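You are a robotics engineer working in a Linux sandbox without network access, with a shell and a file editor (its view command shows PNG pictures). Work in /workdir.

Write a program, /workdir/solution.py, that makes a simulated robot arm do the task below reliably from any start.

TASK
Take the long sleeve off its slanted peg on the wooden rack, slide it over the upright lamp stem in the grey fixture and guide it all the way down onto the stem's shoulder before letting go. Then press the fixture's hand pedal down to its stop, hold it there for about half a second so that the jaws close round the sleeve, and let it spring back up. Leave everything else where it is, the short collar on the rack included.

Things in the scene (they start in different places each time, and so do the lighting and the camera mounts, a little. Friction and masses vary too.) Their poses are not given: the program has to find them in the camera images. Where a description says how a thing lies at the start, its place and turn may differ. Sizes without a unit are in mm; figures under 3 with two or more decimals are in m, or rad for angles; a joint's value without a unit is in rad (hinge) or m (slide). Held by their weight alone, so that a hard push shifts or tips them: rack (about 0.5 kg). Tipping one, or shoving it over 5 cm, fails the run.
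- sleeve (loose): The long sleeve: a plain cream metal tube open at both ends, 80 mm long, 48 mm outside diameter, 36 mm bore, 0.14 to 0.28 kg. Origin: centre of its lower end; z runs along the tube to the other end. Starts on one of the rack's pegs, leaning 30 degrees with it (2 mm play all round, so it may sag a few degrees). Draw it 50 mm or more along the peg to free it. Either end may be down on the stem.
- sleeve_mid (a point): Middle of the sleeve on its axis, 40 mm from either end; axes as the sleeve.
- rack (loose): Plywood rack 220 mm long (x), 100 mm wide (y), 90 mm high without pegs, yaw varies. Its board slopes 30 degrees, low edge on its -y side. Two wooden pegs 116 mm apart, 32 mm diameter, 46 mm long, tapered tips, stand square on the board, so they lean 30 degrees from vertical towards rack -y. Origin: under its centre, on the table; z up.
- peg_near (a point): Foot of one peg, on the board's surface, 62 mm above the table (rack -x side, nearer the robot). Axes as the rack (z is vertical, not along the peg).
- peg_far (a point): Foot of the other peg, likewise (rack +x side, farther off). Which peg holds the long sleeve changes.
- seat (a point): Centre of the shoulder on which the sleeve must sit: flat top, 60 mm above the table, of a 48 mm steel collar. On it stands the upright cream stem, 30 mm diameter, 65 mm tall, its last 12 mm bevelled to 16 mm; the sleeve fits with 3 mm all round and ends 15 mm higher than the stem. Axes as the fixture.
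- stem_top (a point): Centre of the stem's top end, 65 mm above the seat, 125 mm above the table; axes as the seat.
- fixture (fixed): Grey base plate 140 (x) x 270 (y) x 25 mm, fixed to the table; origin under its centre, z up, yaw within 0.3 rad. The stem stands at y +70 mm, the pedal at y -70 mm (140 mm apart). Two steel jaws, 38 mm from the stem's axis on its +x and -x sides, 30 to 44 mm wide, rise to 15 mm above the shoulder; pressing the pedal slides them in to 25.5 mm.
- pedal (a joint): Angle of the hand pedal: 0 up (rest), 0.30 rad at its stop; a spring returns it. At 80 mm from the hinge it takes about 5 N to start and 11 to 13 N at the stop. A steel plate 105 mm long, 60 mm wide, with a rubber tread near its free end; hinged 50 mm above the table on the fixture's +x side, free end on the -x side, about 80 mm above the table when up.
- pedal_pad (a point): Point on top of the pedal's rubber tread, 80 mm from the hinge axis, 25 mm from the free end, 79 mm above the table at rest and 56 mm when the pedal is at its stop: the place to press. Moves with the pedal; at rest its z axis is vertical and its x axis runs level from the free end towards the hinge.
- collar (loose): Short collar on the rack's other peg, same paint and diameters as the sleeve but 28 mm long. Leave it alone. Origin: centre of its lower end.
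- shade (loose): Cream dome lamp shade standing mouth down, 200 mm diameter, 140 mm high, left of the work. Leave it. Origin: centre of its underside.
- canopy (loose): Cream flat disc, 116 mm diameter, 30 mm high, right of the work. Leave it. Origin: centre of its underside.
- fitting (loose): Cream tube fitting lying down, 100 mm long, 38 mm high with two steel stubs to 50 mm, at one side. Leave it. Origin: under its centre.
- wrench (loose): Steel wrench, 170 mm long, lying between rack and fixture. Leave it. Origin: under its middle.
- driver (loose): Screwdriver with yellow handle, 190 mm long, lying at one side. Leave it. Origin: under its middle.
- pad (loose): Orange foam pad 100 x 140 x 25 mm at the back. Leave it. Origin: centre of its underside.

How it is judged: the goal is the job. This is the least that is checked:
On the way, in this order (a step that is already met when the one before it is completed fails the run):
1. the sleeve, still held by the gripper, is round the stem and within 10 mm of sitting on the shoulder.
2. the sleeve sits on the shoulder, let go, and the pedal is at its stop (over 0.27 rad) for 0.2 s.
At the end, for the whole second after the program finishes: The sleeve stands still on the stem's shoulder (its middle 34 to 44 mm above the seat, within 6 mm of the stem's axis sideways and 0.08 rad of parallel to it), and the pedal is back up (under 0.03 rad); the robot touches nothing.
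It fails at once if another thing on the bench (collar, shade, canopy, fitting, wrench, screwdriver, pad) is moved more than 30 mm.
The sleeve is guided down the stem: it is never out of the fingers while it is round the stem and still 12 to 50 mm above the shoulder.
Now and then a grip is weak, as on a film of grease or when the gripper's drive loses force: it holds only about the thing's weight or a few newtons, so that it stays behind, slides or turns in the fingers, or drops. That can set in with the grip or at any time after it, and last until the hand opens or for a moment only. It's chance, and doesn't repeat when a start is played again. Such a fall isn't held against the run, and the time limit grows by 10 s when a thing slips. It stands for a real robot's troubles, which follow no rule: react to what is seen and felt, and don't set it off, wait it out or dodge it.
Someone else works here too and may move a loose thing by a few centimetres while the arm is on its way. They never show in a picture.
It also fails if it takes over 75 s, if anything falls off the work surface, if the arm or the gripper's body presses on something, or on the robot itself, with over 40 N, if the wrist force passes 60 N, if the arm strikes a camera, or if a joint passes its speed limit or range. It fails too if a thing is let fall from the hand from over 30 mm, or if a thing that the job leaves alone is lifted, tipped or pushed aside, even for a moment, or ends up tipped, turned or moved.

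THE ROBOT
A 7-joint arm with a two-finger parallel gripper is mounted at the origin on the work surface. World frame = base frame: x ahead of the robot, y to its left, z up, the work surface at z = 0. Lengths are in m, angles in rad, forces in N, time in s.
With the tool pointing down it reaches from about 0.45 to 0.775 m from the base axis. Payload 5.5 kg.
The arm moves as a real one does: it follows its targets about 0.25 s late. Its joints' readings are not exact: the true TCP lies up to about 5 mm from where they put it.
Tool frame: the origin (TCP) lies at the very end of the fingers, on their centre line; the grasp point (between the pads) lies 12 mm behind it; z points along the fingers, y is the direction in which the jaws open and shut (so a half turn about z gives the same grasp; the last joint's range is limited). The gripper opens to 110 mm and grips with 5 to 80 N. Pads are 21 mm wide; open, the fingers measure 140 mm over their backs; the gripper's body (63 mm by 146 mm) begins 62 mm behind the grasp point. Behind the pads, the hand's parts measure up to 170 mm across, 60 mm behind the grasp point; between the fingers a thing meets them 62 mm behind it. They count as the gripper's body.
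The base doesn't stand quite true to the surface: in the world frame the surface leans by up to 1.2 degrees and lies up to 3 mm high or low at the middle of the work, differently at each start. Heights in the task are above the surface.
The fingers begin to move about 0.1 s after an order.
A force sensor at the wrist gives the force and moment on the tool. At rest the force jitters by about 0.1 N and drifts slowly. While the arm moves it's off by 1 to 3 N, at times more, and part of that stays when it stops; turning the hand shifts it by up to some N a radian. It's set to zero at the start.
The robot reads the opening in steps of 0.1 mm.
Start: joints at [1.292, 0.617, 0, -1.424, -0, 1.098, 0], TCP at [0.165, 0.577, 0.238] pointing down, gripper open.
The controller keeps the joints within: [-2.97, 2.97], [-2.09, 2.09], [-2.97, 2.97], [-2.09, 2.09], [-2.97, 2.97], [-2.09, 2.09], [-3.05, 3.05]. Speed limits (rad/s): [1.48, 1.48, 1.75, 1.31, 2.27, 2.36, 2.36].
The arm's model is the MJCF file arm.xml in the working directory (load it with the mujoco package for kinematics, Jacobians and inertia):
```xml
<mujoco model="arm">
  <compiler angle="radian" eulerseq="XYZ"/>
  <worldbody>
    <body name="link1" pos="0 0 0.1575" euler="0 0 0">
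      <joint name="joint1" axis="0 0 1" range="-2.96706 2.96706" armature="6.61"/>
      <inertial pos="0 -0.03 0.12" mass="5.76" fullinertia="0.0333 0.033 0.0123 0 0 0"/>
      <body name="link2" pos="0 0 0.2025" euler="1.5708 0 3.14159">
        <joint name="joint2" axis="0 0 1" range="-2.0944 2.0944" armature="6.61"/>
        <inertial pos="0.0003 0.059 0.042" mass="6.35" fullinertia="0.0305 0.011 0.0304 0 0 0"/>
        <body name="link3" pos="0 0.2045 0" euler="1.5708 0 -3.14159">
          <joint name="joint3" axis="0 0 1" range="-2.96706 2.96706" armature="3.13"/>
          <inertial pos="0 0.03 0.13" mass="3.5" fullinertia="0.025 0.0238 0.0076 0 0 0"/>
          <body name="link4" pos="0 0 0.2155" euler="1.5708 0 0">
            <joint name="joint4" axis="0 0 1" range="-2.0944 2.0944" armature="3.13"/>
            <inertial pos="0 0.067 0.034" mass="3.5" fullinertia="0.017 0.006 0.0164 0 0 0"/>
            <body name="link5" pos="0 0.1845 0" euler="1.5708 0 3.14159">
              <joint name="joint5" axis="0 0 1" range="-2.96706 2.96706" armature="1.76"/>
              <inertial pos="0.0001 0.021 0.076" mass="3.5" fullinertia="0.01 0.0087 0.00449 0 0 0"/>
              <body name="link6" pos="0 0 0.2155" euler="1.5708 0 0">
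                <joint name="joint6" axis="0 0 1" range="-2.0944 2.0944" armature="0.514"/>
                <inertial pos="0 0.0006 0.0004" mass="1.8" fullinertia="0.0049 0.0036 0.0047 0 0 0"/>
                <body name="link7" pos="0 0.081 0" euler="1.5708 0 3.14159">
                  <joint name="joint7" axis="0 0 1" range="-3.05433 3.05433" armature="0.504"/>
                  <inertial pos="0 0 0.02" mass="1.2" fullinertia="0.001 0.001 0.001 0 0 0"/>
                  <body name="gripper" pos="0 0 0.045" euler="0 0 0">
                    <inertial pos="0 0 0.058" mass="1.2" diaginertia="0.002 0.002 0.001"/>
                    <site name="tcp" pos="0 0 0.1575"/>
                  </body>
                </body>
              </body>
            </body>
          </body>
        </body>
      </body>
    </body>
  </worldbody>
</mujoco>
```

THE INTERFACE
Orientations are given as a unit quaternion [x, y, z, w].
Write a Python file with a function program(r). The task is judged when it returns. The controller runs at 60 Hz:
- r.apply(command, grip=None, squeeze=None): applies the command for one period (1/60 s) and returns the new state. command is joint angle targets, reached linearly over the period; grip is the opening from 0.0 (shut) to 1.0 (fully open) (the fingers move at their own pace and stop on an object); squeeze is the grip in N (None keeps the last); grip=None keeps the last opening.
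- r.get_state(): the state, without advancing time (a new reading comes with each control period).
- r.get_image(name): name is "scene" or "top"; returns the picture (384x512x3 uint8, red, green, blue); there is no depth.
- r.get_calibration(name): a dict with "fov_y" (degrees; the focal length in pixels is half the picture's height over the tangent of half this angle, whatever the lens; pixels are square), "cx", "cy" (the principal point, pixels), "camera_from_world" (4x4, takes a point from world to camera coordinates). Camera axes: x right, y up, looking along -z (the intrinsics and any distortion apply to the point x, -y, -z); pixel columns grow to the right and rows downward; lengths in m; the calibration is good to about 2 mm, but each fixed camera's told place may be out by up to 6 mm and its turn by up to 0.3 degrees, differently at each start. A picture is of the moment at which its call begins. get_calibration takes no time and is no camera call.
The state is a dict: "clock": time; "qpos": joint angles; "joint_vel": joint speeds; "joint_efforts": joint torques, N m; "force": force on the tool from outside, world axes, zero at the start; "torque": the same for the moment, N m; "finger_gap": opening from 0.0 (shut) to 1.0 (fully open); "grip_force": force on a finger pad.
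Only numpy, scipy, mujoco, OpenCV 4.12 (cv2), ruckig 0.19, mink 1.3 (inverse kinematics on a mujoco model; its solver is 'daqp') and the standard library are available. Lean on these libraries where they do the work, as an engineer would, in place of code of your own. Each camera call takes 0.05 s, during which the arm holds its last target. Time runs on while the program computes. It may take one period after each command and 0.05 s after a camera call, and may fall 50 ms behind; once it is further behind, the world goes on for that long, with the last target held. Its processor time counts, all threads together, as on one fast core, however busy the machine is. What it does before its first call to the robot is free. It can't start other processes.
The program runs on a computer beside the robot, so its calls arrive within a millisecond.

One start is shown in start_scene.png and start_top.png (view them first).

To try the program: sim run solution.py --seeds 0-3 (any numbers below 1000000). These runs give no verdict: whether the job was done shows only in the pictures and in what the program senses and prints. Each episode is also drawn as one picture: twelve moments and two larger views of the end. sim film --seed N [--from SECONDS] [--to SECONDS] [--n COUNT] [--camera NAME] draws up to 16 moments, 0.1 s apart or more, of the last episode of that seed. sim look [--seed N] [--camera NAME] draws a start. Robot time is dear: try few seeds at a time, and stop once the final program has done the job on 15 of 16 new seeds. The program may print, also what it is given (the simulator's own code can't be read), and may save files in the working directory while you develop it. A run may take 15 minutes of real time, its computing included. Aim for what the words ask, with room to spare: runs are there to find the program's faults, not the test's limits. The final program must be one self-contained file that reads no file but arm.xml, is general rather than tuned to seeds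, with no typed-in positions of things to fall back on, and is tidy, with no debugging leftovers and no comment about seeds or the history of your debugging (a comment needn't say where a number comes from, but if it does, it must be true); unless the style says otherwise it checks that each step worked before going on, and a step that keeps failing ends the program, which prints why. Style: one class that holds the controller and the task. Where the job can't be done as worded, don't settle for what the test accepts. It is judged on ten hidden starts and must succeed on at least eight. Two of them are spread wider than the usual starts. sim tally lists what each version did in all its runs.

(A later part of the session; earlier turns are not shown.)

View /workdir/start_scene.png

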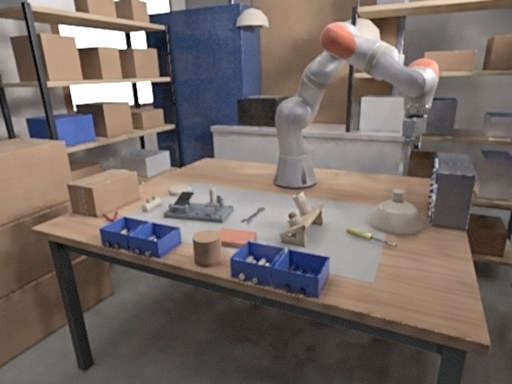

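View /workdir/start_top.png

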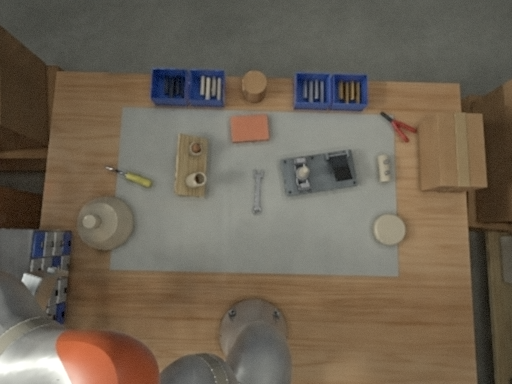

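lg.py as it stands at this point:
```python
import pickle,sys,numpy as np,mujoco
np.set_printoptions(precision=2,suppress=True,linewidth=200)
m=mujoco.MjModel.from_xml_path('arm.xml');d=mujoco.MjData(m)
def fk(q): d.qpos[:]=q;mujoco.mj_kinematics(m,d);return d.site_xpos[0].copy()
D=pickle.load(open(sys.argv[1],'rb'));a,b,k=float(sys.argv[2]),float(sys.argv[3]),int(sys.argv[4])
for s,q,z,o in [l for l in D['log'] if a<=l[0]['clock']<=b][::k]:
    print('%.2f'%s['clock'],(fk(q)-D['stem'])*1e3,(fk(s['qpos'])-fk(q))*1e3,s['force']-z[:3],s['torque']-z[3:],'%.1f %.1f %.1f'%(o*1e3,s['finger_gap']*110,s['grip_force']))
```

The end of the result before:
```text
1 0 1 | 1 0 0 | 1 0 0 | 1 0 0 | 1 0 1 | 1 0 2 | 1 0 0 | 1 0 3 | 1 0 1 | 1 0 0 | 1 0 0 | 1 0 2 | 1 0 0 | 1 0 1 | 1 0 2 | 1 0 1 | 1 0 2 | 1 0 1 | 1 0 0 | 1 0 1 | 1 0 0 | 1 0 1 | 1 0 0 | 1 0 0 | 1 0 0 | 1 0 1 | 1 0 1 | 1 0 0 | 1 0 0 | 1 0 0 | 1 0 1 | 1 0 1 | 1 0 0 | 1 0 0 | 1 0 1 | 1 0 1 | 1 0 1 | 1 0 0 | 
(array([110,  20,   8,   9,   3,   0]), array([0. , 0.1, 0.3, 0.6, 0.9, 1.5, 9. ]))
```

```bash
cd /workdir; . mk.sh; mk drop.txt; mv data/r* old; sim run dev.py --seeds 15,20,21 | grep -v "drawn\|printed\| ends "
```

```text
seed 15: ran (68.86 s, 2.92 s of it while the program computed)
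  peaks (forces smoothed over 0.04 s; joint_speed as a share of its limit): {'wrist_N': 26.46, 'joint_speed': 0.7}
    data/r1799224946324565173.pkl
      9.6 s  stem felt [ 1.9 -6.5  2. ] mm from where it was seen
      9.6 s  sleeve on its peg at [ 0.607 -0.183  0.09 ]
       grasp cost 0.00 room 27 [-0.55  0.94  0.02 -1.08  0.45  1.4  -0.63] rack [ 0.55  -0.158 -0.005] 0.73
       FORCED DROP at [ 0.628 -0.144  0.222]
     19.3 s  the sleeve fell
     21.6 s  sleeve loose at [0.733 0.077 0.021]
       grasp cost 2.20 room 28 [ 0.1   1.    0.   -0.86  0.    1.28 -1.21] rack [ 0.552 -0.159 -0.005] 0.64
     37.1 s  the sleeve has been laid in the open
     40.0 s  sleeve loose at [0.416 0.234 0.022]
       grasp cost 1.44 room 4 [ 0.26  0.95  0.01 -1.18  0.33  1.71  0.42] rack [ 0.551 -0.158 -0.004] 0.63
       held: shift [ 0.4 -0.   2.3] turn [-0. -0. -0.]
     58.6 s  stopped with 4.6 N, -0.1 mm above the shoulder
     65.8 s  pedal held with 27 N
     67.4 s  done
seed 20: ran (49.73 s, 1.63 s of it while the program computed)
  peaks (forces smoothed over 0.04 s; joint_speed as a share of its limit): {'wrist_N': 26.6, 'joint_speed': 0.7}
    data/r1799224946402795707.pkl
     10.1 s  stem felt [-2.1  4.5  4.1] mm from where it was seen
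     10.1 s  sleeve on its peg at [0.452 0.08  0.098]
       grasp cost 0.00 room 27 [-0.24  0.46  0.02 -1.97  0.67  0.91 -0.6 ] rack [0.511 0.096 0.002] 0.88
       FORCED DROP at [0.447 0.033 0.174]
     18.3 s  the sleeve fell
     21.4 s  sleeve loose at [ 0.33  -0.155  0.025]
       grasp cost 1.12 room 6 [-0.56  0.8   0.   -1.48  0.12  1.62  0.14] rack [0.515 0.096 0.   ] 0.67
       held: shift [ 0.7 -0.  -2.2] turn [-0. -0. -0.]
     40.1 s  stopped with 7.9 N, 2.7 mm above the shoulder
     46.7 s  pedal held with 27 N
     48.2 s  done
seed 21: ran (63.79 s, 3.77 s of it while the program computed)
  peaks (forces smoothed over 0.04 s; joint_speed as a share of its limit): {'wrist_N': 28.31, 'joint_speed': 0.7}
    data/r1799224947185927294.pkl
     10.1 s  stem felt [-2.6 -8.6  1.2] mm from where it was seen
     10.1 s  sleeve on its peg at [ 0.561 -0.242  0.097]
       grasp cost 0.00 room 26 [-0.64  0.96  0.01 -1.04  0.39  1.49 -0.78] rack [ 0.618 -0.217  0.001] 0.87
       FORCED DROP at [ 0.565 -0.281  0.221]
     19.5 s  the sleeve fell
     22.2 s  sleeve loose at [0.601 0.02  0.024]
       grasp cost 1.30 room 7 [-0.36  0.92  0.02 -1.24  0.67  1.41  0.87] rack [ 0.62  -0.216  0.002] 0.74
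     32.6 s  the sleeve stayed behind
     36.1 s  sleeve loose at [0.602 0.018 0.022]
       grasp cost 1.43 room 6 [-0.36  0.92  0.03 -1.25  0.67  1.41  0.87] rack [ 0.613 -0.219 -0.002] 0.73
       held: shift [-1.5  0.  -3.2] turn [ 0. -0.  0.]
     54.8 s  stopped with 8.6 N, 3.0 mm above the shoulder
     60.8 s  pedal held with 29 N
     62.3 s  done
3 run
```

```bash
cd /workdir; python lg.py data/r1799224947185927294.pkl 27.5 32.7 12; md5sum solution.py; sim run solution.py --seeds 500-507 | grep -v "printed"
```

```text
27.51 [  98.08 -182.5   -71.25] [ 0.5  -4.61  4.76] [ 0.21 -0.63  0.31] [ 0.05  0.   -0.  ] 66.0 66.0 0.0
27.71 [  97.23 -174.18  -79.86] [ 0.5  -4.65  4.82] [ 0.4  -0.26  0.42] [ 0.03  0.   -0.  ] 66.0 66.0 0.0
27.91 [  96.37 -165.87  -88.47] [ 0.5  -4.65  4.82] [0.08 0.01 0.25] [ 0.03 -0.   -0.  ] 66.0 66.0 0.0
28.11 [  95.51 -157.55  -97.08] [ 0.5  -4.65  4.81] [ 0.14 -0.38  0.36] [ 0.02 -0.01  0.  ] 66.0 66.0 0.0
28.31 [  95.   -152.56 -102.24] [ 0.17 -1.86  1.99] [0.47 0.74 0.09] [ 0.03 -0.01  0.  ] 66.0 66.0 0.0
28.51 [  94.9  -151.65 -103.18] [ 0.08 -0.74  0.78] [ 0.17 -0.16  0.14] [ 0.03  0.   -0.  ] 66.0 66.0 0.0
28.71 [  94.76 -150.27 -104.62] [ 0.08 -0.78  0.8 ] [ 0.36 -0.5   0.56] [ 0.02 -0.    0.01] 66.0 66.0 0.0
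28.91 [  94.61 -148.88 -106.05] [ 0.09 -0.77  0.81] [ 0.18 -0.23  0.46] [ 0.03 -0.    0.01] 66.0 66.0 0.0
29.11 [  94.47 -147.5  -107.49] [ 0.08 -0.78  0.8 ] [ 0.35 -0.23  0.41] [0.03 0.   0.01] 66.0 66.0 0.0
29.31 [  94.33 -146.11 -108.92] [ 0.08 -0.78  0.8 ] [ 0.27 -0.63  0.67] [ 0.03 -0.01  0.01] 66.0 66.0 0.0
29.51 [  94.18 -144.72 -110.36] [ 0.08 -0.77  0.8 ] [ 0.76 -0.12  0.52] [ 0.02 -0.    0.02] 66.0 66.0 0.0
29.71 [  94.14 -144.25 -110.85] [-0.   -0.13  0.14] [ 0.7  -0.51  0.16] [ 0.03 -0.    0.01] 66.0 66.0 0.0
29.91 [  94.14 -144.25 -110.85] [ 0.01 -0.01  0.01] [ 0.55 -0.26  0.39] [0.04 0.   0.01] 64.0 64.5 0.0
30.11 [  94.14 -144.25 -110.85] [-0. -0.  0.] [-0.03 -0.24 -0.13] [-0.01  0.   -0.01] 60.7 63.7 0.0
30.31 [  94.14 -144.25 -110.85] [ 0.  0. -0.] [-0.18 -0.16  0.02] [ 0.01  0.   -0.01] 55.7 59.1 0.0
30.51 [  94.14 -144.25 -110.85] [-0.    0.01 -0.  ] [ 0.02 -0.17 -0.17] [ 0. -0.  0.] 50.7 54.2 0.0
30.71 [  94.14 -144.25 -110.85] [-0.02 -0.   -0.  ] [-0.45 -0.02  0.01] [0.   0.03 0.01] 45.7 49.2 1.4
30.91 [  94.14 -144.25 -110.85] [-0.02  0.   -0.01] [ 0.   -0.04  0.06] [-0.    0.02  0.03] 0.0 48.5 5.0
31.11 [  94.14 -144.25 -110.85] [-0.  0.  0.] [-0.1  -0.09  0.03] [-0.    0.02  0.04] 0.0 48.5 5.3
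31.31 [  94.14 -144.24 -105.85] [-0.07 -0.01 -3.62] [ 0.16 -0.15 -0.88] [-0.07 -0.03 -0.02] 0.0 48.5 5.3
31.51 [  94.13 -144.22  -97.85] [-0.02 -0.03 -4.45] [-0.89 -0.02 -0.58] [-0.05  0.04  0.04] 0.0 48.4 5.3
31.71 [  94.12 -144.22  -89.85] [-0.02  0.01 -4.5 ] [0.35 0.11 1.05] [ 0.18 -0.14 -0.12] 0.0 47.1 5.3
31.91 [  94.12 -144.23  -83.82] [ 0.08  0.06 -2.4 ] [0.31 0.14 4.05] [ 0.43 -0.02 -0.1 ] 0.0 41.7 5.3
32.11 [  94.12 -144.23  -76.23] [ 0.04  0.06 -5.63] [0.43 0.29 1.13] [ 0.27 -0.07 -0.1 ] 0.0 38.9 5.2
32.31 [  94.12 -144.23  -54.99] [ -0.05   0.03 -11.73] [-0.97  0.02 -0.59] [-0.03  0.01 -0.01] 0.0 5.5 0.0
32.51 [  94.12 -144.23  -44.09] [ 0.12 -0.01 -4.69] [-0.5   0.04  0.34] [ 0.06  0.   -0.02] 0.0 0.5 0.0
9c12b726c28a72b0390ef359b349fef8  solution.py
seed 500: ran (34.82 s, 0.7 s of it while the program computed)
  peaks (forces smoothed over 0.04 s; joint_speed as a share of its limit): {'wrist_N': 26.6, 'joint_speed': 0.7}
     10.1 s  stem felt [-4.7  1.5  1.8] mm from where it was seen
     10.1 s  sleeve on its peg at [0.537 0.246 0.092]
     26.2 s  stopped with 4.9 N, 0.4 mm above the shoulder
     31.9 s  pedal held with 27 N
     33.4 s  done
seed 501: ran (37.55 s, 0.75 s of it while the program computed)
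  peaks (forces smoothed over 0.04 s; joint_speed as a share of its limit): {'wrist_N': 27.41, 'joint_speed': 0.7}
     12.3 s  stem felt [11.6 -2.1 -5. ] mm from where it was seen
     12.3 s  sleeve on its peg at [ 0.635 -0.12   0.094]
     28.7 s  stopped with 7.9 N, 1.6 mm above the shoulder
     34.6 s  pedal held with 27 N
     36.1 s  done
seed 502: ran (38.56 s, 0.71 s of it while the program computed)
  peaks (forces smoothed over 0.04 s; joint_speed as a share of its limit): {'wrist_N': 35.01, 'joint_speed': 0.7}
     13.3 s  stem felt [-5.5 -9.3 -3.6] mm from where it was seen
     13.3 s  sleeve on its peg at [0.593 0.268 0.093]
     28.9 s  stopped with 20.4 N, 6.1 mm above the shoulder
     35.6 s  pedal held with 26 N
     37.2 s  done
seed 503: ran (36.05 s, 0.72 s of it while the program computed)
  peaks (forces smoothed over 0.04 s; joint_speed as a share of its limit): {'wrist_N': 25.52, 'joint_speed': 0.7}
     10.5 s  stem felt [ 3.9 -5.9  2. ] mm from where it was seen
     10.5 s  sleeve on its peg at [0.576 0.293 0.097]
     26.8 s  stopped with 7.8 N, 1.1 mm above the shoulder
     33.1 s  pedal held with 25 N
     34.6 s  done
seed 504: ran (35.53 s, 0.64 s of it while the program computed)
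  peaks (forces smoothed over 0.04 s; joint_speed as a share of its limit): {'wrist_N': 25.26, 'joint_speed': 0.7}
     10.3 s  stem felt [-4.6 -4.2  3.4] mm from where it was seen
     10.3 s  sleeve on its peg at [0.569 0.038 0.096]
     26.1 s  stopped with 5.9 N, -0.8 mm above the shoulder
     32.6 s  pedal held with 25 N
     34.1 s  done
seed 505: ran (35.96 s, 0.64 s of it while the program computed)
  peaks (forces smoothed over 0.04 s; joint_speed as a share of its limit): {'wrist_N': 27.09, 'joint_speed': 0.7}
     11.2 s  stem felt [-4.4 -8.6  2.8] mm from where it was seen
     11.2 s  sleeve on its peg at [0.526 0.274 0.093]
     27.2 s  stopped with 7.4 N, -0.4 mm above the shoulder
     33.0 s  pedal held with 27 N
     34.6 s  done
seed 506: ran (34.53 s, 0.64 s of it while the program computed)
  peaks (forces smoothed over 0.04 s; joint_speed as a share of its limit): {'wrist_N': 29.65, 'joint_speed': 0.7}
      9.8 s  stem felt [ 3.1 -1.7 -1.1] mm from where it was seen
      9.8 s  sleeve on its peg at [ 0.668 -0.128  0.085]
     25.9 s  stopped with 8.4 N, 2.2 mm above the shoulder
     31.6 s  pedal held with 29 N
     33.1 s  done
seed 507: ran (36.88 s, 0.64 s of it while the program computed)
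  peaks (forces smoothed over 0.04 s; joint_speed as a share of its limit): {'wrist_N': 26.54, 'joint_speed': 0.7}
     10.1 s  stem felt [ 6.8 -7.5 -2.9] mm from where it was seen
     10.1 s  sleeve on its peg at [ 0.396 -0.304  0.095]
     27.7 s  stopped with 5.7 N, 0.4 mm above the shoulder
     33.9 s  pedal held with 27 N
     35.5 s  done
seed 500 drawn, picture: /workdir/pics/film_64_500.png
seed 501 drawn, picture: /workdir/pics/film_64_501.png
seed 502 drawn, picture: /workdir/pics/film_64_502.png
seed 503 drawn, picture: /workdir/pics/film_64_503.png
seed 504 drawn, picture: /workdir/pics/film_64_504.png
seed 505 drawn, picture: /workdir/pics/film_64_505.png
seed 506 drawn, picture: /workdir/pics/film_64_506.png
seed 507 drawn, picture: /workdir/pics/film_64_507.png
8 run
```

```bash
cd /workdir; sim run solution.py --seeds 508-515 | grep -v "printed\|drawn"; python - <<'E'
import cv2,glob,numpy as np
for k,rng in enumerate((range(500,508),range(508,516))):
    T=[]
    for s in rng:
        im=cv2.imread(sorted(glob.glob('pics/film_*_%d.png'%s))[-1]);a=im[675+110:675+330,120:500];b=im[675+130:675+350,700:1080]
        t=np.hstack([a,b]);cv2.putText(t,str(s),(5,20),0,.7,(0,255,255),2);T.append(t)
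    cv2.imwrite('e%d.png'%k,np.vstack([np.hstack(T[i:i+2]) for i in range(0,8,2)]))
E
```

View /workdir/e0.png

View /workdir/e1.png

```text
seed 508: ran (35.73 s, 0.58 s of it while the program computed)
  peaks (forces smoothed over 0.04 s; joint_speed as a share of its limit): {'wrist_N': 27.71, 'joint_speed': 0.7}
     10.8 s  stem felt [ 6.1 -8.  -1.7] mm from where it was seen
     10.8 s  sleeve on its peg at [0.595 0.237 0.093]
     26.3 s  stopped with 11.5 N, 2.3 mm above the shoulder
     32.8 s  pedal held with 28 N
     34.3 s  done
seed 509: ran (36.18 s, 0.68 s of it while the program computed)
  peaks (forces smoothed over 0.04 s; joint_speed as a share of its limit): {'wrist_N': 25.22, 'joint_speed': 0.7}
     10.1 s  stem felt [ 6.6 -9.3 -1.9] mm from where it was seen
     10.1 s  sleeve on its peg at [0.48  0.307 0.101]
     26.4 s  stopped with 7.7 N, 0.9 mm above the shoulder
     33.2 s  pedal held with 25 N
     34.8 s  done
seed 510: ran (36.37 s, 0.75 s of it while the program computed)
  peaks (forces smoothed over 0.04 s; joint_speed as a share of its limit): {'wrist_N': 26.09, 'joint_speed': 0.7}
      9.6 s  stem felt [ 8.7 -9.3  0.2] mm from where it was seen
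      9.6 s  sleeve on its peg at [ 0.462 -0.161  0.094]
     26.7 s  stopped with 5.7 N, 0.4 mm above the shoulder
     33.4 s  pedal held with 26 N
     35.0 s  done
seed 511: ran (36.22 s, 0.67 s of it while the program computed)
  peaks (forces smoothed over 0.04 s; joint_speed as a share of its limit): {'wrist_N': 26.51, 'joint_speed': 0.7}
      9.6 s  stem felt [2.  2.4 4.6] mm from where it was seen
      9.6 s  sleeve on its peg at [ 0.605 -0.197  0.094]
     26.3 s  stopped with 6.7 N, 0.9 mm above the shoulder
     33.2 s  pedal held with 27 N
     34.8 s  done
seed 512: ran (35.39 s, 0.89 s of it while the program computed)
  peaks (forces smoothed over 0.04 s; joint_speed as a share of its limit): {'wrist_N': 27.04, 'joint_speed': 0.7}
      9.7 s  stem felt [ 3.3 -0.3 -0.3] mm from where it was seen
      9.7 s  sleeve on its peg at [ 0.539 -0.331  0.103]
     26.6 s  stopped with 6.9 N, 1.3 mm above the shoulder
     32.5 s  pedal held with 27 N
     34.0 s  done
seed 513: ran (36.08 s, 0.68 s of it while the program computed)
  peaks (forces smoothed over 0.04 s; joint_speed as a share of its limit): {'wrist_N': 26.1, 'joint_speed': 0.7}
     10.8 s  stem felt [-4.6 -5.   0.6] mm from where it was seen
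     10.8 s  sleeve on its peg at [0.591 0.297 0.098]
     26.6 s  stopped with 8.8 N, 2.2 mm above the shoulder
     33.1 s  pedal held with 26 N
     34.7 s  done
seed 514: ran (36.06 s, 0.78 s of it while the program computed)
  peaks (forces smoothed over 0.04 s; joint_speed as a share of its limit): {'wrist_N': 26.66, 'joint_speed': 0.7}
      9.9 s  stem felt [-1.1  3.  -1. ] mm from where it was seen
      9.9 s  sleeve on its peg at [ 0.477 -0.176  0.098]
     27.1 s  stopped with 4.8 N, -0.3 mm above the shoulder
     33.1 s  pedal held with 27 N
     34.7 s  done
seed 515: ran (36.18 s, 0.92 s of it while the program computed)
  peaks (forces smoothed over 0.04 s; joint_speed as a share of its limit): {'wrist_N': 26.24, 'joint_speed': 0.7}
     10.7 s  stem felt [-9.2 -0.1 -3.8] mm from where it was seen
     10.7 s  sleeve on its peg at [0.632 0.026 0.092]
     26.3 s  stopped with 7.7 N, 1.3 mm above the shoulder
     33.2 s  pedal held with 26 N
     34.8 s  done
8 run
```

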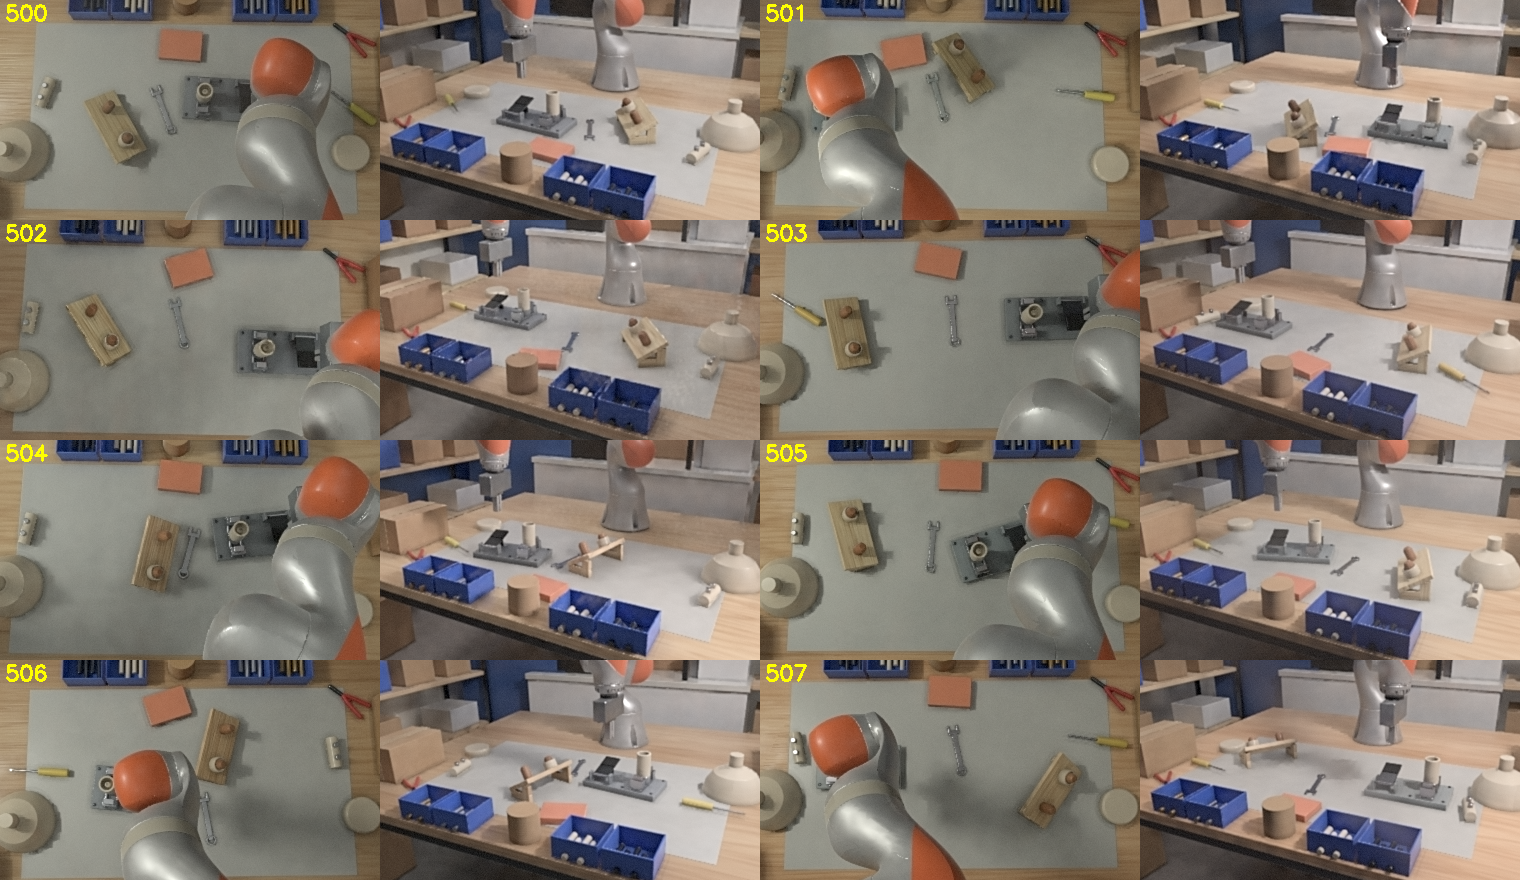

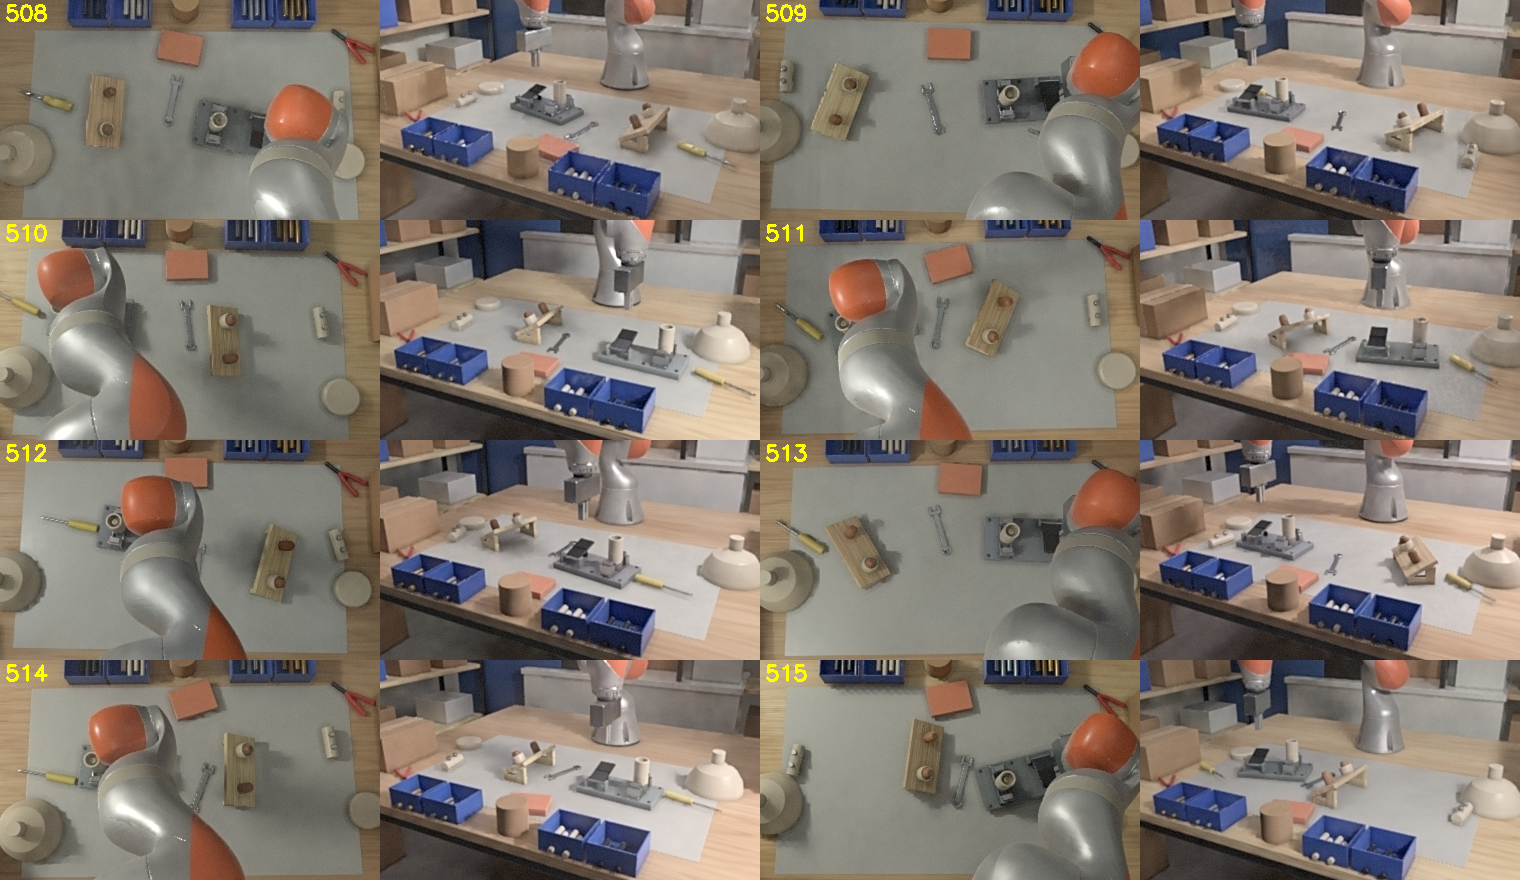

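```bash
cd /workdir; md5sum solution.py; grep -n "print(\|seed\|open(\|todo" solution.py; sed -n 1,46p solution.py; wc -l solution.py; sim tally; mkdir -p dev; mv data old drops *.txt *.tmp mk.sh e0.png e1.png t.png s.png r.png f.png *.npy dev/ ; for f in *.py; do [ $f = solution.py ] || mv $f dev/; done; rm -rf __pycache__; ls
```

```text
9c12b726c28a72b0390ef359b349fef8  solution.py
351:        print(f"{self.state['clock']:5.1f} s  {text}")
360:    def ik(self, rot, pos, seed):
361:        """Joint angles near seed for a tool pose, or None if it is out of reach."""
362:        self.config.update(seed)
"""Move the long sleeve from its peg onto the lamp stem, then work the fixture's pedal.

The rack, the fixture and the sleeve are found by fitting their outlines to the pictures. The
cameras are tied to the arm by touching the stem. Lengths are in m unless marked as mm.
"""
import itertools
from types import SimpleNamespace

import cv2
import mink
import mujoco
import numpy as np
from ruckig import InputParameter, Ruckig, Trajectory
from scipy.interpolate import CubicSpline
from scipy.spatial.transform import Rotation

X, Y, Z = EYE = np.eye(3)
DT = 1 / 60

# Arm and hand
JOINT_RANGE = np.array([2.97, 2.09, 2.97, 2.09, 2.97, 2.09, 3.05])
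JOINT_SPEED = np.array([1.48, 1.48, 1.75, 1.31, 2.27, 2.36, 2.36])
ARM_LAG = 0.13           # s, the part of the arm's lateness that a lead term cancels
STROKE = 0.110
PAD_BACK = 0.012         # from the TCP back to the grasp point
WRIST_BACK = 0.2835      # from the TCP back to the wrist's centre
ARM_PIVOT = 0.36 * Z
SENSOR_BACK = 0.2        # from the TCP back to the point that the moment is read about
SQUEEZE = 18.0           # N, light enough for the sleeve to slip before the wrist is overloaded

# Work
SLEEVE_D, SLEEVE_L = 0.048, 0.080
STEM_D, STEM_L = 0.030, 0.065
STEM_TOP = np.array([0, 0.070, 0.125])           # fixture frame
PEDAL_UP = np.array([-0.020, -0.070, 0.079])
PEDAL_DOWN = np.array([-0.026, -0.070, 0.056])
SLOPE = np.radians(30)
APPROACH = 0.075         # straight way in to a grasp
DRAW = 0.095             # frees the sleeve from peg or stem even if it has slid in the fingers
TRAVEL = 0.095           # height of the travelling TCP above the stem's top
TRIES = 5
BLOCKED = "the fingers met something"
MOVED = "the sleeve has been moved"


def unit(v):
1052 solution.py
version 1, grab.py: 12 runs, on seeds 0-11; peak wrist force 0 N, highest fall 0 mm, largest shift of a thing to be left alone 0 mm
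version 2, exp1.py: 1 runs, on seeds 2; peak wrist force 62 N, highest fall 0 mm, largest shift of a thing to be left alone 0 mm
version 3, exp1.py: 1 runs, on seeds 2; peak wrist force 41 N, highest fall 0 mm, largest shift of a thing to be left alone 0 mm
version 4, dev.py: 3 runs, on seeds 0-2; peak wrist force 56 N, highest fall 0 mm, largest shift of a thing to be left alone 0 mm
version 5, dev.py: 8 runs, on seeds 3-10; peak wrist force 34 N, highest fall 0 mm, largest shift of a thing to be left alone 48 mm
version 6, dev.py: 8 runs, on seeds 12-19; peak wrist force 28 N, highest fall 140 mm, largest shift of a thing to be left alone 57 mm
version 7, dev.py: 4 runs, on seeds 12-13,17,19; peak wrist force 29 N, highest fall 129 mm, largest shift of a thing to be left alone 18 mm
version 8, dev.py: 3 runs, on seeds 12,15,17; peak wrist force 30 N, highest fall 140 mm, largest shift of a thing to be left alone 13 mm
version 9, dev.py: 12 runs, on seeds 100-111; peak wrist force 29 N, highest fall 0 mm, largest shift of a thing to be left alone 1 mm
version 10, dev.py: 1 runs, on seeds 110; peak wrist force 25 N, highest fall 0 mm, largest shift of a thing to be left alone 19 mm
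version 11, dev.py: 3 runs, on seeds 15,20-21; peak wrist force 28 N, highest fall 130 mm, largest shift of a thing to be left alone 5 mm
version 12, solution.py as it stands: 16 runs, on seeds 500-515; peak wrist force 35 N, highest fall 0 mm, largest shift of a thing to be left alone 0 mm
arm.xml
dev
pics
solution.py
start_scene.png
start_top.png
```

```bash
cd /workdir; grep -o "def [a-z_]*" solution.py | sort | uniq -d; grep -c "^class " solution.py; python -B -c "import solution"
```

```text
1
```

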